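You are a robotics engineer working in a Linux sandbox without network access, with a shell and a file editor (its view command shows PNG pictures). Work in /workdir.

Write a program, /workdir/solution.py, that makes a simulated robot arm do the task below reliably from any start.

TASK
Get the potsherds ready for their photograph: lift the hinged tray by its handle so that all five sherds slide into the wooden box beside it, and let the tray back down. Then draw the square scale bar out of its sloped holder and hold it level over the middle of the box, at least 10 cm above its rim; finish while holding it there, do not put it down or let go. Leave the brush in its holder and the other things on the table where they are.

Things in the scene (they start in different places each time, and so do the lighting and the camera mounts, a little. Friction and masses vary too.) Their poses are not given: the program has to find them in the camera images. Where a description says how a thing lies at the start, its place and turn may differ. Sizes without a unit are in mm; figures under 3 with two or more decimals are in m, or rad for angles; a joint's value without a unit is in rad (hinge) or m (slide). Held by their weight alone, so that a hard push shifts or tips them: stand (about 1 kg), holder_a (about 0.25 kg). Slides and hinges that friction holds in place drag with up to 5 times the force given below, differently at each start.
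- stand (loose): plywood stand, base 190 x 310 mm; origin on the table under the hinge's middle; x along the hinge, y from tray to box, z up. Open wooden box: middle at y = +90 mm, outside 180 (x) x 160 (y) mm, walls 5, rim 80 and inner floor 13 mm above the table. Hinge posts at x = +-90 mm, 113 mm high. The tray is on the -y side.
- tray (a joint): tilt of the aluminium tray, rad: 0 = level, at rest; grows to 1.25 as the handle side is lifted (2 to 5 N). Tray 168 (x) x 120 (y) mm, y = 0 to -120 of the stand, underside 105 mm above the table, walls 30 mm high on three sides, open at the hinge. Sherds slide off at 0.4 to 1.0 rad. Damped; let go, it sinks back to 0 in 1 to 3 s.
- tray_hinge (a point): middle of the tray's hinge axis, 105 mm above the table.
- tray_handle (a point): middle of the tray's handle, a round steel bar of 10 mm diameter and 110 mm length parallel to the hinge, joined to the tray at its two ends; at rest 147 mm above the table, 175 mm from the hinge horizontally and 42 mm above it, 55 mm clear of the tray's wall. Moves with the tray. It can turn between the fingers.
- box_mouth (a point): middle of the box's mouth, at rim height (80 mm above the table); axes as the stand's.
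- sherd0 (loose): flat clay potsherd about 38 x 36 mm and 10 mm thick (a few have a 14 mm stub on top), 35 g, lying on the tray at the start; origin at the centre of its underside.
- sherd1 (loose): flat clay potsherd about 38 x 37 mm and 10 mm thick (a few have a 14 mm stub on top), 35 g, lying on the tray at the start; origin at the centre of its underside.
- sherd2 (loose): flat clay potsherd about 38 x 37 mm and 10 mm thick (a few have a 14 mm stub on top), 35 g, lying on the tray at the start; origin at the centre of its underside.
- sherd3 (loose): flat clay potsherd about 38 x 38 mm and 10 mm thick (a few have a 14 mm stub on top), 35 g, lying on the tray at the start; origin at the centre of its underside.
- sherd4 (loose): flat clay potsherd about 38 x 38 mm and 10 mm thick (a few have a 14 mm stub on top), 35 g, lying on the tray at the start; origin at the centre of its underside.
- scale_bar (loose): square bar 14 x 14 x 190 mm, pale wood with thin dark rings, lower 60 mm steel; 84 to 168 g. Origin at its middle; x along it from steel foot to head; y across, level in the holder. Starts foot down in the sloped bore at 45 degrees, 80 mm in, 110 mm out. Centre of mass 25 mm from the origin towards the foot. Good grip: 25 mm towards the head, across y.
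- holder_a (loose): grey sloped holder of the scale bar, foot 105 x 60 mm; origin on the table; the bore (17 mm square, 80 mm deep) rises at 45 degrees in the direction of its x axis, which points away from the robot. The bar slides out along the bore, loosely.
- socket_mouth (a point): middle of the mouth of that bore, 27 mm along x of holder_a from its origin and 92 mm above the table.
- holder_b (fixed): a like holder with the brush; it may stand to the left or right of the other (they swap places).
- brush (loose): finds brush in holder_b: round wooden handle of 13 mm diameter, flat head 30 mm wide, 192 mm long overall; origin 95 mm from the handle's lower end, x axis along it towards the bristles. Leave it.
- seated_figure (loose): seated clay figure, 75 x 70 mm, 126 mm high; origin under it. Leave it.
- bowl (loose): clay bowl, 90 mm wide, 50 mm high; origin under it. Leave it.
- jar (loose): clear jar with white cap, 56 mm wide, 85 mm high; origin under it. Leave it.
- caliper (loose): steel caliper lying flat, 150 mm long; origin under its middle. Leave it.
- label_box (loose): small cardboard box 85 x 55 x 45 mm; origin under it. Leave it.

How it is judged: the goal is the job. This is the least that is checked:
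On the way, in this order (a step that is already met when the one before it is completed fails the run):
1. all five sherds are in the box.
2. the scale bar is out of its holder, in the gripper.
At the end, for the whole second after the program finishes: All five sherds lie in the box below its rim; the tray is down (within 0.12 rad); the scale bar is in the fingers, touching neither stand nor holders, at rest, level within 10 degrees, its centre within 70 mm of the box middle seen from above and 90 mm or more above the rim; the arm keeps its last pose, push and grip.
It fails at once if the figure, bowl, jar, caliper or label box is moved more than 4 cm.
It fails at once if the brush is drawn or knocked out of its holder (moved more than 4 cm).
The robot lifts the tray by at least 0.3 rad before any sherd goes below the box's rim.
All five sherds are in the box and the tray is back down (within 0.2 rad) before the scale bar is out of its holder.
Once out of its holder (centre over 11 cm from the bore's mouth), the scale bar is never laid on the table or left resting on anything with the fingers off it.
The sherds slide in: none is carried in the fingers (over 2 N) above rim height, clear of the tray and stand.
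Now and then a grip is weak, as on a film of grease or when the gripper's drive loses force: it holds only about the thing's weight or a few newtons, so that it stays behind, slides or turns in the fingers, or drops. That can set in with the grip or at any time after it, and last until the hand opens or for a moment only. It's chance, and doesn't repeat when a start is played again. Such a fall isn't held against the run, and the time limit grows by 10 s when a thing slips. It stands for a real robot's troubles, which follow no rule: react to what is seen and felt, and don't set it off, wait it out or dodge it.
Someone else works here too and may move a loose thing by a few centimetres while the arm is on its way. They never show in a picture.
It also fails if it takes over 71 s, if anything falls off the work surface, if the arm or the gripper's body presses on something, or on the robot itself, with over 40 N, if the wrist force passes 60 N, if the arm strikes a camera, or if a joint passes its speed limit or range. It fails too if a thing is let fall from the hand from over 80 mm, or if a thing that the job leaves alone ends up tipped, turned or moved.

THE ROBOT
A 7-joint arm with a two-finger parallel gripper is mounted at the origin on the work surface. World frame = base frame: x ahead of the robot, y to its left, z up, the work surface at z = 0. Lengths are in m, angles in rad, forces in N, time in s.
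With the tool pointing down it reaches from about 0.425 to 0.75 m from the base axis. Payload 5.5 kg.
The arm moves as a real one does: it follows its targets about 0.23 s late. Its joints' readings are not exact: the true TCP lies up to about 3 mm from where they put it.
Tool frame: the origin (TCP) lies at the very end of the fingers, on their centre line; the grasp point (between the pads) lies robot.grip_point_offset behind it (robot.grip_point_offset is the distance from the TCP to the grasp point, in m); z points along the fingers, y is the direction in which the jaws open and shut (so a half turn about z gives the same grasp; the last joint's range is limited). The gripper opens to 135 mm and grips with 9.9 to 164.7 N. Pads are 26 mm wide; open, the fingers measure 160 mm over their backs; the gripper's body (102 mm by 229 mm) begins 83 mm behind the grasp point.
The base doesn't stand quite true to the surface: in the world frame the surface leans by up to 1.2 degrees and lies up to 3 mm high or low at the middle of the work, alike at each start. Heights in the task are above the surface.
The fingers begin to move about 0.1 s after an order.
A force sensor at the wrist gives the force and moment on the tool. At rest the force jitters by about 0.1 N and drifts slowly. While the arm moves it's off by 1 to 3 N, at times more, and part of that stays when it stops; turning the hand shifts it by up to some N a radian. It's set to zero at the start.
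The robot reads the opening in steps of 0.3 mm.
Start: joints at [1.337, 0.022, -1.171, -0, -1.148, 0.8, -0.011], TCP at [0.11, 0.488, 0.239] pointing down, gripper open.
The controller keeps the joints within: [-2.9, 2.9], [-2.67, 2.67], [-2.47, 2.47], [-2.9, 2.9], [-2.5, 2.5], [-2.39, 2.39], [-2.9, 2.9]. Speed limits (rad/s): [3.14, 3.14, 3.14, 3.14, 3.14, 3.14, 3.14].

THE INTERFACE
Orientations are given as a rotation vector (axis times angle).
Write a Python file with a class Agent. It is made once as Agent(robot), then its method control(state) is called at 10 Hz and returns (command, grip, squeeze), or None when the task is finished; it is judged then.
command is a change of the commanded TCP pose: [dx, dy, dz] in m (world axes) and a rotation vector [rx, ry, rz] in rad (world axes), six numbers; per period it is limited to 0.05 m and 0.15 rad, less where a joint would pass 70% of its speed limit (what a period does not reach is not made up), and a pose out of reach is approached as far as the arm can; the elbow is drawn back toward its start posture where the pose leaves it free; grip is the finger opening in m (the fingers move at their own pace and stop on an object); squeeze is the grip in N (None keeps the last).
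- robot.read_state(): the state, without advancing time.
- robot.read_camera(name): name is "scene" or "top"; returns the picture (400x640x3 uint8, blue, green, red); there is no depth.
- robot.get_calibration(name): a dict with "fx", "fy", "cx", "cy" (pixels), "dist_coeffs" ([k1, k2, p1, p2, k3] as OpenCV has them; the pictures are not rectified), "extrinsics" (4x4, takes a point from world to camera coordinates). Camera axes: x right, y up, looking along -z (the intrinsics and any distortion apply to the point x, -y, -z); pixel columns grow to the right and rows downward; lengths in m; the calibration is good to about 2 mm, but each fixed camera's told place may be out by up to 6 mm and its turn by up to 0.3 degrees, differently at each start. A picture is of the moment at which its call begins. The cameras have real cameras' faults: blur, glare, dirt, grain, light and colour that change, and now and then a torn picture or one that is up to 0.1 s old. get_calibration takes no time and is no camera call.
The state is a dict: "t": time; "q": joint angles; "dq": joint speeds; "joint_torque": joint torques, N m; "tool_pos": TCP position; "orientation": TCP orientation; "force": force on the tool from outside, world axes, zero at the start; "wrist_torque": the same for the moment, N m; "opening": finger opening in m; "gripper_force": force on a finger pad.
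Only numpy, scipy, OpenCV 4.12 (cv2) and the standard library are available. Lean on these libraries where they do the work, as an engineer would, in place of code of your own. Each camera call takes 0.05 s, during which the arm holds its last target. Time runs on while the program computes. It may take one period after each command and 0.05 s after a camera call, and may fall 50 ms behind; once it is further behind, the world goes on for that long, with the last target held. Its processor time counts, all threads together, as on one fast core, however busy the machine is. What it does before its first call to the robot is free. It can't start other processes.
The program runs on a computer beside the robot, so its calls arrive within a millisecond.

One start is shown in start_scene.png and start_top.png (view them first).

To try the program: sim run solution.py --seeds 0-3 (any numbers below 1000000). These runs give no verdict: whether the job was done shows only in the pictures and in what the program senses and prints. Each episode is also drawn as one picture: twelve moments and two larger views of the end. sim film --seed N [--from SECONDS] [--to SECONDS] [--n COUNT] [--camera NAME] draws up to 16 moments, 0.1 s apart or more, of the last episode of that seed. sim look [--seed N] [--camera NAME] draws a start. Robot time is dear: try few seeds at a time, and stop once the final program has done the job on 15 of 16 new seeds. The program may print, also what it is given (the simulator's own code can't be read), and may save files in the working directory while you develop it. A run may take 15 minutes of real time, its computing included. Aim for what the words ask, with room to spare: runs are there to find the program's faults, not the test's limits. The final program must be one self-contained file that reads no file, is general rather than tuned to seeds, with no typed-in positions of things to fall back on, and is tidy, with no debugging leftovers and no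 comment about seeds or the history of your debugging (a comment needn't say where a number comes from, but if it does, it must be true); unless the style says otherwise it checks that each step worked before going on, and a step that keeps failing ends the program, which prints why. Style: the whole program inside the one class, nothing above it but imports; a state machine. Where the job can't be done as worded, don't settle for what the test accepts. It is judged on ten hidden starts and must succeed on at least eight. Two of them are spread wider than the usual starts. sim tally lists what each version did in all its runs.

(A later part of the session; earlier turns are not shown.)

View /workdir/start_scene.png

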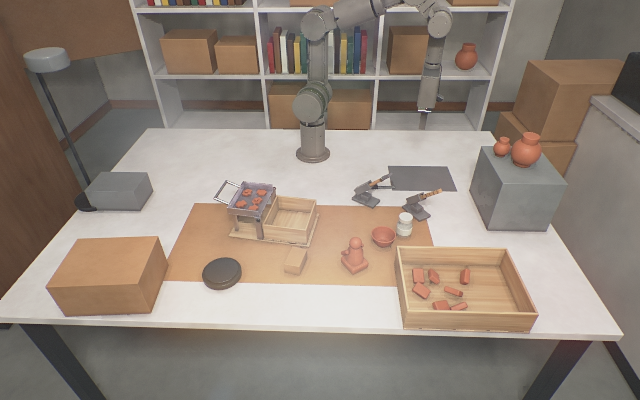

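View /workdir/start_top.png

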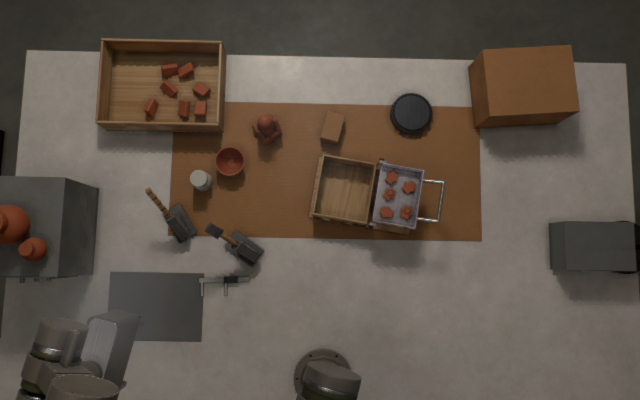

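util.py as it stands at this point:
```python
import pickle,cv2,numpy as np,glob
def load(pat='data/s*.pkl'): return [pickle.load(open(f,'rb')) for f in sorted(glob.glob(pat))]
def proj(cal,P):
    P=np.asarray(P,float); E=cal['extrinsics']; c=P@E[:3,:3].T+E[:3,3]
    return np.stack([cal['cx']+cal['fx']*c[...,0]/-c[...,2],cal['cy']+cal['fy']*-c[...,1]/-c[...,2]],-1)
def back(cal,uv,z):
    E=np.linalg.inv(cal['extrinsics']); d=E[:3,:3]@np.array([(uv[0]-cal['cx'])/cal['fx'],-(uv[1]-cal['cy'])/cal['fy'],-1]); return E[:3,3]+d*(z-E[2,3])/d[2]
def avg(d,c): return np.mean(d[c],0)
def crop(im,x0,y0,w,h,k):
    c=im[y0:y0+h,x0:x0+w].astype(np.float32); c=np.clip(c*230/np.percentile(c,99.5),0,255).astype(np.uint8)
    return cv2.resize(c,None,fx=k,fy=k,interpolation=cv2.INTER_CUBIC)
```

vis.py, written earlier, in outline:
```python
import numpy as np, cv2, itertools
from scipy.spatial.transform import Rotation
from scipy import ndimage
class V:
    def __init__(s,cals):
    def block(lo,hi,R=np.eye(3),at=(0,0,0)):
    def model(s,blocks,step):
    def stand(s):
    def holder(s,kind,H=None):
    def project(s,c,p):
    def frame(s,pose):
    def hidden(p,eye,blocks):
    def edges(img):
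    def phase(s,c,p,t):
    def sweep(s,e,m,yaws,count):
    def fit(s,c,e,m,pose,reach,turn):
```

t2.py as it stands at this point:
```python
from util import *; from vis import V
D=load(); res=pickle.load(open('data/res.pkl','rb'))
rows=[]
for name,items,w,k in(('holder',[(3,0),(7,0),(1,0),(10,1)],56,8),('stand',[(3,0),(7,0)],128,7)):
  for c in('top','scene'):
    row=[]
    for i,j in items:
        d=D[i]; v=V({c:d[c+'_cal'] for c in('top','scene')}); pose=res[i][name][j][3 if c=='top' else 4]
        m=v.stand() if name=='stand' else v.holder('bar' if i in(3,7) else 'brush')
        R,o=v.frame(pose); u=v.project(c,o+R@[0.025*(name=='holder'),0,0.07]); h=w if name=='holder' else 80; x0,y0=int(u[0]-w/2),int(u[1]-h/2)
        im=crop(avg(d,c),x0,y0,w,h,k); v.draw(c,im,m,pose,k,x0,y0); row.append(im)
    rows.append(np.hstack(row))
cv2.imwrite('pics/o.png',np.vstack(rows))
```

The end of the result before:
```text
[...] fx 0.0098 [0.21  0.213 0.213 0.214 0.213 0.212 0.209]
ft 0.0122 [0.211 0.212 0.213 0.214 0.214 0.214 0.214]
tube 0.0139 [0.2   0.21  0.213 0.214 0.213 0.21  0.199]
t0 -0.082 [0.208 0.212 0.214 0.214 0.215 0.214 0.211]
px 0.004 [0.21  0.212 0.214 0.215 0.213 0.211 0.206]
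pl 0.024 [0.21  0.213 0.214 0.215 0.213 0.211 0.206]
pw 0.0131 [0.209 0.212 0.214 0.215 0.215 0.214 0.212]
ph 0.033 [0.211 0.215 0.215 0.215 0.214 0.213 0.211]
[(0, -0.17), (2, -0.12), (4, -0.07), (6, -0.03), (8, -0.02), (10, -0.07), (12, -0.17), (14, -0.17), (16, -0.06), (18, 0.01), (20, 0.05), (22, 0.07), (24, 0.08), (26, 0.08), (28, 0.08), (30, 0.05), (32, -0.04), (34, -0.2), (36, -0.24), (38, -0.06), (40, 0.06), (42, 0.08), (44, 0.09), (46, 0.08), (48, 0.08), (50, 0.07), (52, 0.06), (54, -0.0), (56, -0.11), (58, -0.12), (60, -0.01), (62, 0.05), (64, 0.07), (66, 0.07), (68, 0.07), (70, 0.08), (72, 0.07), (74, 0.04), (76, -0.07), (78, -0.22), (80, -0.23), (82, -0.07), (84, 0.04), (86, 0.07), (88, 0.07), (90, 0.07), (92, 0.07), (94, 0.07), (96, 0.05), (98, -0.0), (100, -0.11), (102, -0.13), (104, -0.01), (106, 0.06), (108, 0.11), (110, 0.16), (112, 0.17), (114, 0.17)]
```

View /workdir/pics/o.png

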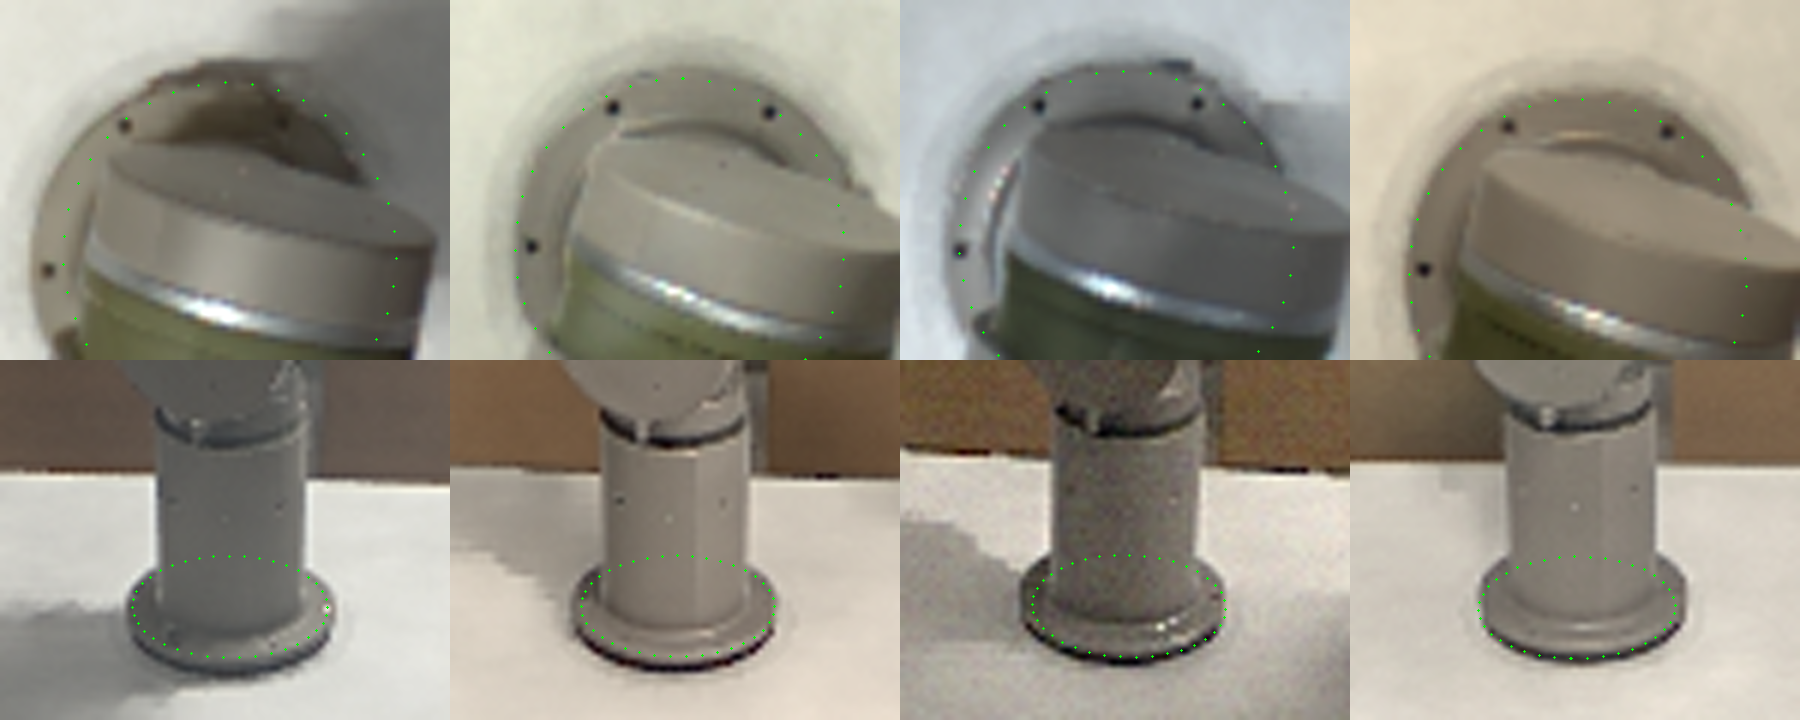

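```bash
cd /workdir; cat > t4.py <<'E'
from util import *; from vis import V
np.set_printoptions(precision=1,suppress=True,linewidth=160)
D=load(); res=pickle.load(open('data/res.pkl','rb'))
Vs=[V({c:d[c+'_cal'] for c in('top','scene')}) for d in D]; Es=[{c:V.edges(np.median(d[c],0)) for c in('top','scene')} for d in D]
def ring(r,z,a0,a1):
    a=np.radians(np.arange(a0,a1,3)); return dict(p=np.c_[r*np.cos(a),r*np.sin(a),0*a+z],t=np.c_[-np.sin(a),np.cos(a),0*a],blocks=[])
def cat(*m): return dict(p=np.vstack([a['p'] for a in m]),t=np.vstack([a['t'] for a in m]),blocks=[])
for r in(0.082,0.084,0.086,0.088):
  for z in (0.008,0.012,0.016):
    m=cat(ring(r,z,-120,120),ring(r,0,-90,90))
    o={c:[v.fit(c,e[c],m,np.zeros(3),0.021,0) for v,e in zip(Vs,Es)] for c in('top','scene')}
    print(r,z,[(c,'%.3f'%np.mean([a[1] for a in o[c]]),np.mean([a[0][:2] for a in o[c]],0)*1000) for c in o])
m=cat(ring(0.085,0.012,-120,120),ring(0.085,0,-90,90))
B={c:np.array([v.fit(c,e[c],m,np.zeros(3),0.021,0)[0][:2] for v,e in zip(Vs,Es)])*1000 for c in('top','scene')}
mat=Vs[0].model([V.block((-200,-480,0),(200,480,1))],0.01)
M={c:np.array([v.fit(c,e[c],mat,np.array([0.62,0,0]),0.03,0.012)[0][:2] for v,e in zip(Vs,Es)])*1000 for c in('top','scene')}
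dd=np.array([(r['stand'][0][4]-r['stand'][0][3])[:2] for r in res])*1000
print(np.c_[B['top'],B['scene'],M['top'],M['scene'],dd,dd-B['scene']+B['top']])
for c in B: print(c,M[c].std(0),(M[c]-B[c]).std(0))
print(dd.std(0),(dd-B['scene']+B['top']).std(0))
E
OMP_NUM_THREADS=1 OPENBLAS_NUM_THREADS=1 python3 t4.py
```

```text
0.082 0.008 [('top', '0.193', array([5.7, 2.4])), ('scene', '0.286', array([13.8,  1.5]))]
0.082 0.012 [('top', '0.192', array([6.1, 2.3])), ('scene', '0.265', array([4.4, 0.6]))]
0.082 0.016 [('top', '0.191', array([6.8, 2. ])), ('scene', '0.281', array([4.9, 0.7]))]
0.084 0.008 [('top', '0.211', array([3.3, 1.3])), ('scene', '0.292', array([11.1,  1.4]))]
0.084 0.012 [('top', '0.210', array([3.8, 1.3])), ('scene', '0.285', array([2.4, 0.5]))]
0.084 0.016 [('top', '0.209', array([4.1, 1.3])), ('scene', '0.297', array([2.6, 0.4]))]
0.086 0.008 [('top', '0.217', array([0.9, 0.7])), ('scene', '0.292', array([8.1, 1.1]))]
0.086 0.012 [('top', '0.214', array([1.3, 0.6])), ('scene', '0.293', array([0.1, 0.5]))]
0.086 0.016 [('top', '0.212', array([1.7, 0.7])), ('scene', '0.302', array([0.3, 0.4]))]
0.088 0.008 [('top', '0.208', array([-1.1, -0.5])), ('scene', '0.288', array([5.5, 0.7]))]
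0.088 0.012 [('top', '0.205', array([-0.8, -0.5])), ('scene', '0.290', array([-2. ,  0.4]))]
0.088 0.016 [('top', '0.201', array([-0.5, -0.4])), ('scene', '0.294', array([-1.9,  0.4]))]
[[  7.5   3.  -21.8   2.3 614.8   4.1 618.5   2.3 -16.1  -1.5  13.1  -0.8]
 [  0.   10.5   8.2   1.1 606.1  18.4 634.6   9.8  13.9  -8.2   5.6   1.1]
 [  7.9   1.1   3.    6.4 638.8   2.3 629.8  17.2  -1.9   3.8   3.   -1.5]
 [  1.5  -4.9   5.2  -2.3 631.6  -5.6 631.2   5.2   3.    1.9  -0.7  -0.7]
 [ -5.6   4.5   3.4  -0.8 606.1   5.6 622.2  -1.1  -3.   -1.5 -12.    3.7]
 [  1.9   1.9  -7.1  -6.4 609.5   6.  626.8  -4.1   0.4  -6.4   9.4   1.9]
 [ -1.1  -4.9  23.2  -1.9 609.1   2.6 632.4   0.    5.2   1.1 -19.1  -1.9]
 [  0.4  -3.4 -13.1   4.9 610.6   2.3 623.4   6.8 -10.5   3.    3.   -5.2]
 [  4.1   0.   13.5   0.  611.   -0.8 637.2   6.4   9.    4.5  -0.4   4.5]
 [ 10.1   3.4   0.8   4.1 638.4   3.8 626.8  13.9  -3.    2.6   6.4   1.9]
 [  4.9   3.    5.6   6.8 610.6   7.5 632.4  10.9   6.4   7.9   5.6   4.1]
 [ -3.   -1.5  -6.   -7.9 622.6   4.5 625.6  -4.5   1.9  -5.6   4.9   0.8]]
top [11.7  5.4] [9.9 3. ]
scene [5.3 6.7] [7.8 3.7]
[7.9 4.7] [8.6 2.7]
```

```bash
cd /workdir; cat > solution.py <<'E'
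import itertools

import cv2
import numpy as np
from scipy import ndimage
from scipy.spatial.transform import Rotation


class Agent:
    """Tips the sherds into the box, then holds the scale bar level above it.

    A state machine: each state is a generator that yields once per control
    period and returns the name of the next state. Things are found by fitting
    the edges of block models to the pictures of both cameras. A thing's pose
    on the table is (x, y, yaw); units are m, rad, N and s unless noted.
    """

    CAMERAS = ("top", "scene")
    PERIOD = 0.1
    MAX_TRIES = 4
    UP = np.array([0.0, 0.0, 1.0])

    # Work surface z = a + b x + c y in the world frame, measured by touch.
    SURFACE = (-0.0118, 0.0158, 0.0064)
    TRAVEL_HEIGHT = 0.27

    # Stand frame.
    HINGE = np.array([0.0, 0.0, 0.105])
    HANDLE_ARM = np.array([0.0, -0.175, 0.042])
    BOX_MOUTH = np.array([0.0, 0.09, 0.08])
    HANDLE_WIDTH = 0.010
    TRAY_TILT = 1.15

    # Holder frame.
    MOUTH = np.array([0.027, 0.0, 0.092])
    BORE = Rotation.from_euler("y", -np.pi / 4).as_matrix()
    BAR_WIDTH = 0.014
    BAR_IN_HOLDER = 0.015   # the bar's middle lies this far outside the mouth
    BAR_GRIP = 0.025        # grip point, from the middle towards the head
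    GRIP_LEAN = 0.26        # steep enough for the gripper's body to clear the brush
    DRAW_LENGTH = 0.10
    SHOW_HEIGHT = 0.15      # of the bar above the box's rim

    APPROACH_OPENING = 0.054
    HANDLE_SQUEEZE = 25.0
    BAR_SQUEEZE = 80.0

    def __init__(self, robot):
        cv2.setNumThreads(1)
        self.robot = robot
        self.lean = Rotation.align_vectors(
            [[-self.SURFACE[1], -self.SURFACE[2], 1]], [self.UP])[0].as_matrix()
        self.models = self.build_models()
        self.projection, self.eye = {}, {}
        for name in self.CAMERAS:
            cal = robot.get_calibration(name)
            lens = np.array([[cal["fx"], 0, -cal["cx"]], [0, -cal["fy"], -cal["cy"]], [0, 0, -1]])
            self.projection[name] = lens @ cal["extrinsics"][:3]
            self.eye[name] = np.linalg.inv(cal["extrinsics"])[:3, 3]

        self.state = robot.read_state()
        self.target_pos, self.target_rot = self.tool_pose()
        self.opening, self.squeeze = self.APPROACH_OPENING, self.HANDLE_SQUEEZE
        self.pictures, self.edges = {}, {}
        self.poses = {}
        self.tries = {}
        self.machine = self.run()

    # ------------------------------------------------------------ state machine

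    def control(self, state):
        self.state = state
        pos, rot = self.target_pos, self.target_rot
        if next(self.machine, "finished") == "finished":
            return None
        turn = Rotation.from_matrix(self.target_rot @ rot.T).as_rotvec()
        return np.r_[self.target_pos - pos, turn], self.opening, self.squeeze

    def run(self):
        states = {
            "survey": self.survey,
            "reach_handle": self.reach_handle,
            "grip_handle": self.grip_handle,
            "tip_tray": self.tip_tray,
            "check_sherds": self.check_sherds,
            "reach_bar": self.reach_bar,
            "grip_bar": self.grip_bar,
            "draw_bar": self.draw_bar,
            "show_bar": self.show_bar,
        }
        name = "survey"
        while name in states:
            self.say(name)
            name = yield from states[name]()
        self.say(name)

    def say(self, text):
        print(f"{self.state['t']:5.1f} s  {text}")

    def retry(self, name, reason):
        """Go on to the given state, unless that has been needed too often."""
        self.say(reason)
        self.tries[name] = self.tries.get(name, 1) + 1
        return name if self.tries[name] <= self.MAX_TRIES else f"gave up: {reason}"

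    # ------------------------------------------------------------------- states

    def survey(self):
        yield
        self.look(3)
        self.align_top_camera()
        stand = self.search("stand", np.arange(-1.2, 1.2, 0.07), 3)[0]
        if stand["score"] < 0.24:
            return self.retry("survey", "the stand is not to be seen")
        self.poses["stand"] = stand["top"]
        holders = self.find_holders()
        if holders is None:
            return self.retry("survey", "the two holders are not to be seen")
        self.poses["bar_holder"], self.poses["brush_holder"] = (h["top"] for h in holders)
        self.align_scene_camera([stand, *holders])
        for name in self.poses:
            self.track(name)
        return "reach_handle"

    def reach_handle(self):
        self.opening, self.squeeze = self.APPROACH_OPENING, self.HANDLE_SQUEEZE
        grasp = self.handle_grasp
        return (yield from self.approach("stand", grasp, "grip_handle", "reach_handle"))

    def grip_handle(self):
        yield from self.close_on(self.HANDLE_WIDTH, self.HANDLE_SQUEEZE)
        if self.holds(self.HANDLE_WIDTH):
            return "tip_tray"
        yield from self.let_go()
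        return self.retry("reach_handle", "the handle is not between the fingers")

    def tip_tray(self):
        start, rest_force = self.target_pos, self.state["force"]
        rot, _ = self.frame(self.poses["stand"])
        angles = np.r_[self.TRAY_TILT * self.ramp(4.0), np.full(8, self.TRAY_TILT),
                       self.TRAY_TILT * (1 - self.ramp(2.8))]
        give = 0.0
        for angle in angles:
            if not self.holds(self.HANDLE_WIDTH):
                self.say("the handle slipped out of the fingers")
                break
            arm = rot @ Rotation.from_euler("x", -angle).apply(self.HANDLE_ARM)
            outward = arm / np.linalg.norm(arm)
            push = (self.state["force"] - rest_force) @ outward
            give += 1.5e-5 * (push - np.clip(push, -3, 3))
            self.target_pos = start + arm - rot @ self.HANDLE_ARM + give * outward
            yield
        yield from self.wait(0.3)
        yield from self.let_go()
        return "check_sherds"

    def check_sherds(self):
        yield from self.stand_aside()
        self.look(3)
        self.track("stand")
        self.track("bar_holder")
        return "reach_bar"

    def reach_bar(self):
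        self.opening = self.APPROACH_OPENING
        return (yield from self.approach("bar_holder", self.bar_grasp, "grip_bar", "reach_bar"))

    def grip_bar(self):
        yield from self.close_on(self.BAR_WIDTH, self.BAR_SQUEEZE)
        if self.holds(self.BAR_WIDTH):
            return "draw_bar"
        yield from self.let_go()
        return self.retry("reach_bar", "the scale bar is not between the fingers")

    def draw_bar(self):
        rot, _ = self.frame(self.poses["bar_holder"])
        self.bar_in_tool = self.target_rot.T @ rot @ self.BORE
        out = self.target_pos + self.DRAW_LENGTH * rot @ self.BORE[:, 0]
        yield from self.move(out, speed=0.06)
        yield from self.settle()
        self.look(1)
        return "show_bar"

    def show_bar(self):
        yield from self.move(np.r_[self.target_pos[:2], self.TRAVEL_HEIGHT], speed=0.15)
        rot, origin = self.frame(self.poses["stand"])
        bar = Rotation.from_euler("z", np.pi / 2).as_matrix()
        tool = bar @ self.bar_in_tool.T
        middle = origin + rot @ self.BOX_MOUTH + self.SHOW_HEIGHT * self.UP
        pos = self.tcp(middle + self.BAR_GRIP * bar[:, 0], tool)
        yield from self.move(np.r_[pos[:2], self.TRAVEL_HEIGHT], tool, speed=0.2)
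        yield from self.move(pos, speed=0.1)
        yield from self.settle()
        self.look(2)
        return "done"

    # ------------------------------------------------------------------- grasps

    @staticmethod
    def pointing_down(yaw, lean=0.0):
        """Tool orientation with the jaws across the heading yaw, fingers leaning along it."""
        return Rotation.from_euler("ZY", [yaw, np.pi - lean]).as_matrix()

    def tcp(self, grasp_point, tool):
        return grasp_point + self.robot.grip_point_offset * tool[:, 2]

    def handle_grasp(self):
        rot, origin = self.frame(self.poses["stand"])
        tool = rot @ self.pointing_down(0.0)
        return self.tcp(origin + rot @ (self.HINGE + self.HANDLE_ARM), tool), tool

    def bar_grasp(self):
        rot, origin = self.frame(self.poses["bar_holder"])
        tool = rot @ self.pointing_down(0.0, self.GRIP_LEAN)
        point = self.MOUTH + (self.BAR_IN_HOLDER + self.BAR_GRIP) * self.BORE[:, 0]
        return self.tcp(origin + rot @ point, tool), tool

    def approach(self, thing, grasp, arrived, again):
        """Bring the open fingers round a thing, looking on the way whether it has moved."""
        pos, tool = grasp()
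        yield from self.travel(pos + 0.10 * self.UP, tool)
        for height in (0.055, 0.0):
            self.look(2)
            if self.track(thing) > 0.008:
                yield from self.rise()
                return self.retry(again, f"the {thing} has been moved")
            pos, tool = grasp()
            yield from self.move(pos + height * self.UP, tool, speed=0.08)
            yield from self.settle()
        return arrived

    def close_on(self, width, squeeze):
        yield from self.wait(0.2)
        while self.opening > width - 0.006:
            self.opening -= 0.004
            yield
        self.opening, self.squeeze = 0.0, squeeze
        yield from self.wait(0.5)

    def holds(self, width):
        return abs(self.state["opening"] - width) < 0.003

    def let_go(self):
        self.opening = self.APPROACH_OPENING
        yield from self.wait(0.4)
        yield from self.rise()

    # ------------------------------------------------------------------- motion

    def tool_pose(self):
        return (np.array(self.state["tool_pos"]),
                Rotation.from_rotvec(self.state["orientation"]).as_matrix())

    def ramp(self, duration):
        """A smooth rise from 0 to 1, one value per period."""
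        steps = int(np.ceil(duration / self.PERIOD))
        return 0.5 - 0.5 * np.cos(np.pi * np.arange(1, steps + 1) / steps)

    def wait(self, duration):
        for _ in range(round(duration / self.PERIOD)):
            yield

    def move(self, pos, rot=None, speed=0.25, around_base=False):
        """Move at the given mean speed, in a straight line or on an arc round the base."""
        start, start_rot = self.target_pos, self.target_rot
        swing = np.arctan2(pos[1], pos[0]) - np.arctan2(start[1], start[0]) if around_base else 0.0
        unswing = Rotation.from_euler("z", -swing).as_matrix()
        rot = start_rot if rot is None else rot
        turn = Rotation.from_matrix(unswing @ rot @ start_rot.T).as_rotvec()
        duration = max(np.linalg.norm(pos - start) / speed, (np.linalg.norm(turn) + abs(swing)) / 0.85)
        for share in self.ramp(max(duration, 0.2)):
            swung = Rotation.from_euler("z", share * swing).as_matrix()
            self.target_pos = swung @ (start + share * (unswing @ pos - start))
            self.target_rot = swung @ Rotation.from_rotvec(share * turn).as_matrix() @ start_rot
            yield

    def settle(self):
        """Wait for the arm to stop, and make up for commands the controller cut short."""
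        pos, rot = self.target_pos, self.target_rot
        for _ in range(2):
            yield from self.wait(0.3)
            for _ in range(8):
                if np.abs(self.state["dq"]).max() < 0.02:
                    break
                yield
            at, at_rot = self.tool_pose()
            if np.linalg.norm(pos - at) < 0.002 and Rotation.from_matrix(rot @ at_rot.T).magnitude() < 0.01:
                return
            self.target_pos, self.target_rot = at, at_rot
            self.sent = at, at_rot
            yield from self.move(pos, rot, speed=0.1)

    def rise(self):
        if self.target_pos[2] < self.TRAVEL_HEIGHT - 0.04:
            yield from self.move(np.r_[self.target_pos[:2], self.TRAVEL_HEIGHT - 0.03], speed=0.2)

    def travel(self, pos, rot):
        yield from self.move(pos, rot, speed=0.3, around_base=True)
        yield from self.settle()

    def stand_aside(self):
        """Swing the arm past the handle, out of the top camera's view of the work."""
        handle, _ = self.handle_grasp()
        heading = np.arctan2(handle[1], handle[0]) - 0.45
        pos = np.array([0.5 * np.cos(heading), 0.5 * np.sin(heading), self.TRAVEL_HEIGHT])
        yield from self.travel(pos, self.pointing_down(heading))

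    # ------------------------------------------------------------------- models

    @staticmethod
    def block(low, high, rot=np.eye(3), origin=(0, 0, 0)):
        """A block (centre, half sizes, axes) from two corners in mm in the frame (rot, origin)."""
        low, high = np.array(low) / 1000, np.array(high) / 1000
        return origin + rot @ (low + high) / 2, (high - low) / 2, rot

    @staticmethod
    def outline(blocks, spacing):
        """A model: points along the blocks' edges, with the edges' directions."""
        points, tangents = [], []
        for centre, half, rot in blocks:
            for axis, u, v in itertools.product(range(3), (-1, 1), (-1, 1)):
                count = round(2 * half[axis] / spacing)
                for k in range(count):
                    points.append(centre + rot @ (np.roll([(2 * k + 1) / count - 1, u, v], axis) * half))
                    tangents.append(rot[:, axis])
        return {"points": np.array(points), "tangents": np.array(tangents), "blocks": blocks}

    def build_models(self):
        block = self.block
        strut = Rotation.from_euler("x", -0.4).as_matrix(), self.HINGE + self.HANDLE_ARM
        stand = [block((-95, -135, 0), (95, 175, 8)),
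                 block((-90, 10, 8), (90, 15, 80)), block((-90, 165, 8), (90, 170, 80)),
                 block((-84, -120, 105), (84, 0, 108)), block((-84, -120, 105), (84, -117, 135)),
                 block((-55, -179, 143), (55, -171, 151))]
        for side in (-1, 1):
            stand += [block((87.5 * side - 2.5, 10, 8), (87.5 * side + 2.5, 170, 80)),
                      block((82.5 * side - 1.5, -120, 105), (82.5 * side + 1.5, 0, 135)),
                      block((90 * side - 5, -15, 8), (90 * side + 5, 5, 113)),
                      block((55 * side - 4, 0, -4), (55 * side + 4, 58, 4), *strut)]

        bore = self.BORE, self.MOUTH
        holder = [block((-42.5, -30, 0), (62.5, 30, 11)), block((-20, -13, 11), (28, 13, 33)),
                  block((-83, -13.5, -13.5), (0, 13.5, 13.5), *bore)]
        bar = [block((0, -7, -7), (110, 7, 7), *bore)]
        brush = [block((0, -6, -4), (62, 6, 4), *bore), block((62, -15, -4), (112, 15, 4), *bore)]

        angles = np.linspace(-2.1, 2.1, 80)
        flange = {"points": np.c_[0.086 * np.cos(angles), 0.086 * np.sin(angles), np.full(80, 0.012)],
                  "tangents": np.c_[-np.sin(angles), np.cos(angles), np.zeros(80)], "blocks": []}
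        return {"stand": self.outline(stand, 0.012), "holder": self.outline(holder, 0.006),
                "bar_holder": self.outline(holder + bar, 0.006),
                "brush_holder": self.outline(holder + brush, 0.006), "flange": flange}

    def surface_height(self, x, y):
        return self.SURFACE[0] + self.SURFACE[1] * x + self.SURFACE[2] * y

    def frame(self, pose):
        """Axes and origin in the world of a thing that stands on the table."""
        x, y, yaw = pose
        return (self.lean @ Rotation.from_euler("z", yaw).as_matrix(),
                np.array([x, y, self.surface_height(x, y)]))

    @staticmethod
    def hidden(points, eye, blocks):
        """Which points lie behind one of the blocks, seen from the eye."""
        result = np.zeros(len(points), bool)
        for centre, half, rot in blocks:
            start, ray, half = (points - centre) @ rot, (eye - points) @ rot + 1e-9, half - 0.0004
            a, b = (-half - start) / ray, (half - start) / ray
            result |= np.maximum(np.minimum(a, b).max(1), 0) < np.maximum(a, b).min(1)
        return result

    # ------------------------------------------------------------------- vision

    def look(self, count):
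        for name in self.CAMERAS:
            shots = np.array([self.robot.read_camera(name) for _ in range(count)], np.float32)
            self.pictures[name] = shots.mean(0)
            self.edges[name] = self.edge_field(self.pictures[name])

    @staticmethod
    def edge_field(picture):
        """Per pixel, edge strength (0 to 1) times cos and sin of twice the edge's direction."""
        log = cv2.GaussianBlur(np.log(picture + 12), (0, 0), 0.6)
        gx, gy = cv2.Scharr(log, -1, 1, 0, scale=1 / 32), cv2.Scharr(log, -1, 0, 1, scale=1 / 32)
        xx, yy, xy = (cv2.transform(a, np.ones((1, 3))) for a in (gx * gx, gy * gy, gx * gy))
        size = np.sqrt(xx + yy) + 1e-6
        weight = 1 / (size * (size + 0.05 + 1.5 * cv2.GaussianBlur(size, (0, 0), 3)))
        field = cv2.merge([(yy - xx) * weight, -2 * xy * weight])
        return field - 0.7 * cv2.GaussianBlur(field, (0, 0), 3)

    def project(self, camera, points):
        pixels = points @ self.projection[camera][:, :3].T + self.projection[camera][:, 3]
        return pixels[..., :2] / pixels[..., 2:]

    @staticmethod
    def sample(image, pixels):
        return cv2.remap(image, pixels.astype(np.float32), None, cv2.INTER_LINEAR)

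    def expected_edges(self, camera, points, tangents):
        """The edge field that the model points should show, weighted by their length in the picture."""
        along = self.project(camera, points + 0.002 * tangents) - self.project(camera, points)
        angle, length = 2 * np.arctan2(along[:, 1], along[:, 0]), np.linalg.norm(along, axis=1)
        return (np.c_[np.cos(angle), np.sin(angle)] * (length / length.sum())[:, None]).astype(np.float32)

    def sweep(self, model, yaws, count):
        """The most promising poses of a model over the whole work area, from the top camera."""
        cell, margin, layer, corner, nx, ny = 0.005, 48, 0.02, np.array([0.2, -0.65]), 135, 260
        gx, gy = np.meshgrid(corner[0] + cell * np.arange(-margin, nx + margin),
                             corner[1] + cell * np.arange(-margin, ny + margin), indexing="ij")
        seen = ~self.hidden(model["points"], 1.5 * self.UP, model["blocks"])
        seen &= np.abs(model["tangents"][:, 2]) < 0.9
        points, tangents = model["points"][seen][::2], model["tangents"][seen][::2]
        field = cv2.GaussianBlur(self.edges["top"], (0, 0), 1.0)
        levels = np.round(points[:, 2] / layer).astype(int)
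        plans = {k: cv2.split(self.sample(field, self.project(
            "top", np.dstack([gx, gy, self.surface_height(gx, gy) + k * layer])))) for k in set(levels)}
        scores = np.zeros((len(yaws), nx, ny), np.float32)
        for score, yaw in zip(scores, yaws):
            rot, origin = self.frame((0.5, 0.0, yaw))
            offsets = points @ rot.T
            wanted = self.expected_edges("top", origin + offsets, tangents @ rot.T)
            cells = np.round(offsets[:, :2] / cell).astype(int) + margin
            for (i, j), level, weights in zip(cells, levels, wanted):
                for plan, weight in zip(plans[level], weights):
                    score += weight * plan[i:i + nx, j:j + ny]
        best = scores.max(0)
        peaks = np.argwhere(best == ndimage.maximum_filter(best, 5))
        peaks = peaks[np.argsort(-best[tuple(peaks.T)])[:count]]
        return [np.r_[corner + cell * peak, yaws[scores[:, peak[0], peak[1]].argmax()]] for peak in peaks]

    def fit(self, cameras, model, pose, reach, turn):
        """The best pose within reach and turn of the given one, and its score summed over the cameras."""
        rot, origin = self.frame(pose)
        views = []
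        for camera in cameras:
            seen = ~self.hidden(model["points"], (self.eye[camera] - origin) @ rot, model["blocks"])
            points = origin + model["points"][seen] @ rot.T
            pixels = self.project(camera, points)
            motions = rot[:, 0] * 0 + [1, 0, 0], np.array([0, 1, 0]), np.cross(self.UP, points - origin)
            slopes = np.array([(self.project(camera, points + 1e-4 * m) - pixels) / 1e-4 for m in motions])
            wanted = self.expected_edges(camera, points, model["tangents"][seen] @ rot.T)
            views.append((self.edges[camera], pixels.astype(np.float32),
                          slopes.reshape(3, -1).astype(np.float32), wanted.ravel()))
        radius = np.linalg.norm(model["points"][:, :2], axis=1).mean()
        step = 0.004 * np.array([1, 1, 1 / radius])
        counts, change = np.ceil(np.array([reach, reach, turn]) / step), np.zeros(3)
        for _ in range(4):
            grid = np.stack(np.meshgrid(*[np.arange(-n, n + 1) for n in counts]), -1).reshape(-1, 3)
            grid = (change + step * grid).astype(np.float32)
            scores = sum(self.sample(field, pixels + (grid @ slopes).reshape(len(grid), -1, 2))
                         .reshape(len(grid), -1) @ wanted for field, pixels, slopes, wanted in views)
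            change, step, counts = grid[scores.argmax()], step / 2, (2, 2, 2)
        return pose + change, float(scores.max())

    def examine(self, name, guess):
        """Fit a model in each camera by itself, as the two do not quite agree at first."""
        top, top_score = self.fit(["top"], self.models[name], guess, 0.008, 0.1)
        scene, scene_score = self.fit(["scene"], self.models[name], top, 0.02, 0.0)
        return {"top": top, "scene": scene, "score": top_score + scene_score}

    def search(self, name, yaws, count):
        found = [self.examine(name, guess) for guess in self.sweep(self.models[name], yaws, count)]
        return sorted(found, key=lambda f: -f["score"])

    def warmth(self, pose, points):
        """Median log ratio of red to blue at points of a thing in the top picture."""
        rot, origin = self.frame(pose)
        colours = self.sample(self.pictures["top"], self.project("top", origin + points @ rot.T)[None])[0]
        return float(np.median(np.log((colours[:, 2] + 3) / (colours[:, 0] + 3))))

    def find_holders(self):
        """The holder of the scale bar and that of the brush, or None."""
        def along_bore(first, last, above):
            return self.MOUTH + np.linspace([first, 0, above], [last, 0, above], 12) @ self.BORE.T

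        rot, origin = self.frame(self.poses["stand"])
        options = {"bar_holder": [], "brush_holder": []}
        yaws = np.arange(-1.0, 1.9, 0.12)
        for guess in self.sweep(self.models["holder"], yaws, 40):
            on_stand = (np.abs((self.frame(guess)[1] - origin) @ rot)[:2] < (0.11, 0.19)).all()
            sleeve = self.warmth(guess, along_bore(-0.07, -0.01, 0.0135))
            stem = self.warmth(guess, along_bore(0.01, 0.05, 0.006))
            if on_stand or stem - sleeve < 0.15:
                continue
            for name in options:
                found = self.examine(name, guess)
                found["head"] = self.warmth(found["top"], along_bore(0.07, 0.105, 0.006)) - sleeve
                options[name].append(found)
        pairs = [(bar, brush) for bar, brush in itertools.product(*options.values())
                 if np.linalg.norm(bar["top"][:2] - brush["top"][:2]) > 0.06
                 and bar["head"] > brush["head"] + 0.1 and min(bar["score"], brush["score"]) > 0.25]
        self.options = options
        return max(pairs, key=lambda pair: pair[0]["score"] + pair[1]["score"], default=None)

    def shift_camera(self, camera, believed, apparent):
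        """Correct a camera so that what lies at the believed poses shows at the apparent ones."""
        shift = np.mean([self.project(camera, self.frame(b)[1]) - self.project(camera, self.frame(a)[1])
                         for a, b in zip(believed, apparent)], axis=0)
        self.projection[camera][:2] += np.outer(shift, self.projection[camera][2])

    def align_top_camera(self):
        """The robot's own base flange shows how far the top camera's calibration is out."""
        apparent, score = self.fit(["top"], self.models["flange"], np.zeros(3), 0.012, 0.0)
        if score > 0.1:
            self.shift_camera("top", [np.zeros(3)], [apparent])

    def align_scene_camera(self, things):
        self.shift_camera("scene", [t["top"] for t in things], [t["scene"] for t in things])

    def track(self, name):
        """Bring a thing's pose up to date from the last look; returns how far it has moved."""
        model, old = self.models[name], self.poses[name]
        near, near_score = self.fit(self.CAMERAS, model, old, 0.0, 0.0)
        far, far_score = self.fit(self.CAMERAS, model, old, 0.05, 0.2)
        far, far_score = self.fit(self.CAMERAS, model, far, 0.004, 0.02)
        self.say(f"track {name} {near - old} {near_score:.3f} {far - old} {far_score:.3f}")
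        self.poses[name] = far if far_score > 1.2 * near_score else near
        return np.linalg.norm(self.poses[name][:2] - old[:2])
E
python3 - <<'E'
s=open('/workdir/solution.py').read()
s=s.replace('''        pos, rot = self.target_pos, self.target_rot
        if next(self.machine, "finished") == "finished":
            return None
''','''        if next(self.machine, "finished") == "finished":
            return None
        (pos, rot), self.commanded = self.commanded, (self.target_pos, self.target_rot)
''').replace("self.target_pos, self.target_rot = self.tool_pose()\n","self.target_pos, self.target_rot = self.commanded = self.tool_pose()\n").replace('''            self.target_pos, self.target_rot = at, at_rot
            self.sent = at, at_rot
''','''            self.target_pos, self.target_rot = self.commanded = at, at_rot
''').replace("rot[:, 0] * 0 + [1, 0, 0]","np.array([1, 0, 0])")
open('/workdir/solution.py','w').write(s)
E
cat > off.py <<'E'
from util import *; import time,sys
from solution import Agent
np.set_printoptions(precision=3,suppress=True,linewidth=160)
class Fake:
    grip_point_offset=0.0115
    def __init__(s,d): s.d=d; s.i=0
    def get_calibration(s,c): return s.d[c+'_cal']
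    def read_state(s): return s.d['st']
    def read_camera(s,c): s.i+=1; return s.d[c][s.i%len(s.d[c])]
def survey(d):
    a=Agent(Fake(d)); g=a.survey(); t=time.process_time()
    try:
        while 1: next(g)
    except StopIteration as e: print('->',e.value,round(time.process_time()-t,2),a.poses)
    return a
if __name__=='__main__':
  for i,d in enumerate(load()):
    print(i); a=survey(d)
    for k,o in a.options.items(): print('  ',k,[(f['top'][:2],round(f['score'],2),round(f['head'],2)) for f in sorted(o,key=lambda f:-f['score'])[:4]])
E
export OMP_NUM_THREADS=1 OPENBLAS_NUM_THREADS=1; python3 off.py | sed 's/array//g'
```

```text
0
  0.0 s  track stand [0.    0.002 0.008] 0.348 [0.    0.002 0.008] 0.348
  0.0 s  track bar_holder [-0.001 -0.001  0.012] 0.456 [-0.001  0.     0.   ] 0.455
  0.0 s  track brush_holder [ 0.    -0.001  0.   ] 0.327 [ 0.    -0.001  0.   ] 0.327
-> reach_handle 0.53 {'stand': ([ 0.614, -0.177, -0.2  ]), 'bar_holder': ([0.469, 0.464, 0.572]), 'brush_holder': ([0.543, 0.181, 0.189])}
   bar_holder [(([0.471, 0.465]), 0.47, 0.39), (([0.541, 0.182]), 0.3, -0.13)]
   brush_holder [(([0.469, 0.464]), 0.41, 0.3), (([0.543, 0.182]), 0.34, -0.13)]
1
  0.0 s  track stand [ 0.001 -0.001 -0.008] 0.388 [ 0.001 -0.001 -0.004] 0.389
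  0.0 s  track bar_holder [-0.001  0.     0.   ] 0.460 [-0.001  0.     0.   ] 0.460
  0.0 s  track brush_holder [-0.001  0.     0.   ] 0.481 [-0.001  0.     0.   ] 0.481
-> reach_handle 0.42 {'stand': ([ 0.53 , -0.029,  0.172]), 'bar_holder': ([0.324, 0.358, 0.668]), 'brush_holder': ([ 0.434,  0.223, -0.127])}
   bar_holder [(([0.324, 0.358]), 0.46, 0.64), (([0.434, 0.223]), 0.42, -0.05), (([0.455, 0.219]), 0.32, -0.03), (([0.416, 0.225]), 0.32, 0.5)]
   brush_holder [(([0.435, 0.223]), 0.48, -0.05), (([0.44 , 0.223]), 0.43, -0.06), (([0.324, 0.358]), 0.38, 0.66), (([0.418, 0.224]), 0.36, 0.32)]
2
  0.0 s  track stand [0.001 0.    0.   ] 0.385 [0.001 0.    0.   ] 0.386
  0.0 s  track bar_holder [-0.001  0.     0.   ] 0.401 [-0.001  0.     0.   ] 0.401
  0.0 s  track brush_holder [-0.001  0.     0.   ] 0.422 [-0.001  0.     0.   ] 0.422
-> reach_handle 0.43 {'stand': ([ 0.478, -0.113, -0.162]), 'bar_holder': ([0.509, 0.407, 0.464]), 'brush_holder': ([0.452, 0.19 , 0.853])}
   bar_holder [(([0.51 , 0.407]), 0.4, 0.59), (([0.451, 0.19 ]), 0.36, -0.08), (([0.727, 0.138]), 0.12, -0.29)]
   brush_holder [(([0.452, 0.19 ]), 0.42, -0.12), (([0.508, 0.406]), 0.34, 0.38), (([0.727, 0.138]), 0.11, -0.28)]
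3
  0.0 s  track stand [ 0.    -0.001  0.   ] 0.409 [ 0.    -0.001  0.   ] 0.409
  0.0 s  track bar_holder [-0.001  0.    -0.012] 0.448 [-0.001  0.    -0.012] 0.448
  0.0 s  track brush_holder [0.001 0.    0.011] 0.370 [0.001 0.    0.011] 0.370
-> reach_handle 0.43 {'stand': ([ 0.492, -0.032,  0.036]), 'bar_holder': ([0.457, 0.257, 0.969]), 'brush_holder': ([0.37 , 0.381, 0.384])}
   bar_holder [(([0.458, 0.257]), 0.45, 0.5), (([0.37, 0.38]), 0.34, 0.09), (([0.627, 0.441]), 0.08, 0.21)]
   brush_holder [(([0.37 , 0.381]), 0.38, 0.08), (([0.456, 0.256]), 0.36, 0.52), (([0.63 , 0.441]), 0.08, 0.15)]
4
  0.0 s  track stand [0.001 0.001 0.   ] 0.400 [0.001 0.    0.   ] 0.399
  0.0 s  track bar_holder [-0.001 -0.001  0.   ] 0.446 [-0.001 -0.001  0.   ] 0.445
  0.0 s  track brush_holder [ 0.    -0.001  0.011] 0.452 [0. 0. 0.] 0.450
-> reach_handle 0.52 {'stand': ([ 0.607, -0.105, -0.18 ]), 'bar_holder': ([0.427, 0.401, 0.259]), 'brush_holder': ([0.432, 0.077, 0.365])}
   bar_holder [(([0.428, 0.402]), 0.45, 0.63), (([0.432, 0.077]), 0.39, -0.04), (([0.433, 0.391]), 0.27, -0.18), (([0.791, 0.602]), 0.12, -0.47)]
   brush_holder [(([0.432, 0.077]), 0.46, -0.05), (([0.428, 0.401]), 0.38, 0.65), (([0.443, 0.377]), 0.24, 0.54), (([0.792, 0.612]), 0.12, -0.47)]
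5
  0.0 s  track stand [ 0.001 -0.001 -0.004] 0.383 [ 0.001 -0.001 -0.004] 0.382
  0.0 s  track bar_holder [ 0.001  0.001 -0.012] 0.407 [ 0.001  0.001 -0.012] 0.407
  0.0 s  track brush_holder [-0.001  0.     0.   ] 0.432 [-0.001  0.     0.   ] 0.432
-> reach_handle 0.42 {'stand': ([ 0.593, -0.187, -0.092]), 'bar_holder': ([0.51 , 0.163, 0.584]), 'brush_holder': ([0.483, 0.435, 0.635])}
   bar_holder [(([0.509, 0.163]), 0.41, 0.5), (([0.482, 0.434]), 0.37, -0.03), (([0.75 , 0.377]), 0.16, -0.0)]
   brush_holder [(([0.484, 0.435]), 0.45, -0.03), (([0.51 , 0.163]), 0.36, 0.5), (([0.751, 0.372]), 0.15, -0.02)]
6
  0.0 s  track stand [ 0.    -0.001  0.   ] 0.399 [ 0.    -0.001  0.   ] 0.399
  0.0 s  track bar_holder [ 0.     0.001 -0.012] 0.433 [ 0.     0.001 -0.012] 0.432
  0.0 s  track brush_holder [ 0.     0.    -0.011] 0.425 [ 0.     0.    -0.011] 0.426
-> reach_handle 0.41 {'stand': ([ 0.621, -0.041, -0.056]), 'bar_holder': ([0.454, 0.268, 0.753]), 'brush_holder': ([0.382, 0.371, 0.069])}
   bar_holder [(([0.454, 0.267]), 0.44, 0.6), (([0.383, 0.371]), 0.38, 0.04), (([0.366, 0.371]), 0.26, 0.37), (([0.857, 0.249]), 0.12, 0.53)]
   brush_holder [(([0.382, 0.371]), 0.43, 0.03), (([0.38 , 0.371]), 0.4, 0.02), (([0.454, 0.266]), 0.39, 0.59), (([0.857, 0.25 ]), 0.13, 0.51)]
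7
  0.0 s  track stand [0.    0.001 0.   ] 0.378 [0.    0.001 0.   ] 0.378
  0.0 s  track bar_holder [ 0.001 -0.001  0.012] 0.388 [ 0.001 -0.001  0.012] 0.389
  0.0 s  track brush_holder [0. 0. 0.] 0.409 [0. 0. 0.] 0.409
-> reach_handle 0.42 {'stand': ([ 0.601, -0.064, -0.108]), 'bar_holder': ([0.504, 0.203, 0.224]), 'brush_holder': ([0.522, 0.458, 0.616])}
   bar_holder [(([0.503, 0.204]), 0.39, 0.55), (([0.522, 0.458]), 0.34, -0.06), (([0.696, 0.362]), 0.19, -0.76), (([0.751, 0.384]), 0.14, -0.21)]
   brush_holder [(([0.522, 0.458]), 0.41, -0.06), (([0.504, 0.203]), 0.29, 0.54), (([0.696, 0.365]), 0.19, -0.74), (([0.753, 0.382]), 0.13, -0.23)]
8
  0.0 s  track stand [ 0.     0.    -0.004] 0.389 [ 0.     0.    -0.004] 0.390
  0.0 s  track bar_holder [ 0.001 -0.001  0.012] 0.388 [ 0.001 -0.001  0.012] 0.388
  0.0 s  track brush_holder [0. 0. 0.] 0.453 [0. 0. 0.] 0.453
-> reach_handle 0.44 {'stand': ([ 0.522, -0.097,  0.098]), 'bar_holder': ([0.419, 0.453, 0.2  ]), 'brush_holder': ([0.467, 0.276, 0.462])}
   bar_holder [(([0.466, 0.276]), 0.41, -0.06), (([0.418, 0.453]), 0.4, 0.64), (([0.795, 0.34 ]), 0.18, 0.04), (([0.769, 0.339]), 0.17, -0.18)]
   brush_holder [(([0.467, 0.276]), 0.46, -0.05), (([0.417, 0.454]), 0.33, 0.51), (([0.796, 0.348]), 0.25, -0.04), (([0.769, 0.346]), 0.23, -0.3)]
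9
  0.0 s  track stand [ 0.001 -0.001 -0.004] 0.349 [ 0.001 -0.001 -0.004] 0.350
  0.0 s  track bar_holder [-0.001  0.001  0.   ] 0.396 [-0.001  0.     0.   ] 0.396
  0.0 s  track brush_holder [0. 0. 0.] 0.431 [0. 0. 0.] 0.431
-> reach_handle 0.45 {'stand': ([ 0.497, -0.251,  0.106]), 'bar_holder': ([0.549, 0.367, 0.548]), 'brush_holder': ([0.477, 0.207, 0.635])}
   bar_holder [(([0.55 , 0.367]), 0.41, 0.52), (([0.477, 0.207]), 0.38, -0.05), (([0.559, 0.34 ]), 0.24, 0.6), (([0.492, 0.171]), 0.14, 0.2)]
   brush_holder [(([0.477, 0.207]), 0.43, -0.06), (([0.549, 0.366]), 0.36, 0.33), (([0.559, 0.342]), 0.23, 0.64), (([0.495, 0.172]), 0.16, 0.2)]
10
  0.0 s  track stand [0.001 0.001 0.   ] 0.359 [0.001 0.001 0.   ] 0.359
  0.0 s  track bar_holder [-0.001 -0.001  0.012] 0.446 [-0.001 -0.001  0.012] 0.445
  0.0 s  track brush_holder [0. 0. 0.] 0.412 [0. 0. 0.] 0.412
-> reach_handle 0.41 {'stand': ([ 0.538, -0.138, -0.154]), 'bar_holder': ([0.469, 0.215, 0.464]), 'brush_holder': ([0.377, 0.312, 0.178])}
   bar_holder [(([0.47 , 0.217]), 0.45, 0.62), (([0.377, 0.312]), 0.36, -0.08), (([0.788, 0.605]), 0.13, -0.38), (([0.827, 0.599]), 0.11, -0.34)]
   brush_holder [(([0.377, 0.312]), 0.41, -0.08), (([0.469, 0.216]), 0.37, 0.62), (([0.787, 0.602]), 0.13, -0.38), (([0.828, 0.599]), 0.12, -0.34)]
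11
  0.0 s  track stand [0. 0. 0.] 0.387 [0. 0. 0.] 0.387
  0.0 s  track bar_holder [ 0.    -0.001  0.012] 0.461 [ 0.    -0.001  0.012] 0.459
  0.0 s  track brush_holder [-0.001  0.     0.011] 0.326 [-0.001  0.     0.011] 0.326
-> reach_handle 0.43 {'stand': ([ 0.493, -0.034, -0.192]), 'bar_holder': ([0.371, 0.251, 0.259]), 'brush_holder': ([ 0.523,  0.289, -0.224])}
   bar_holder [(([0.371, 0.251]), 0.46, 0.55), (([0.353, 0.246]), 0.36, 0.52), (([0.523, 0.291]), 0.28, 0.0), (([0.53, 0.29]), 0.25, -0.0)]
   brush_holder [(([0.371, 0.251]), 0.38, 0.55), (([0.523, 0.289]), 0.33, 0.0), (([0.352, 0.245]), 0.29, 0.5), (([0.53, 0.29]), 0.28, -0.01)]
```

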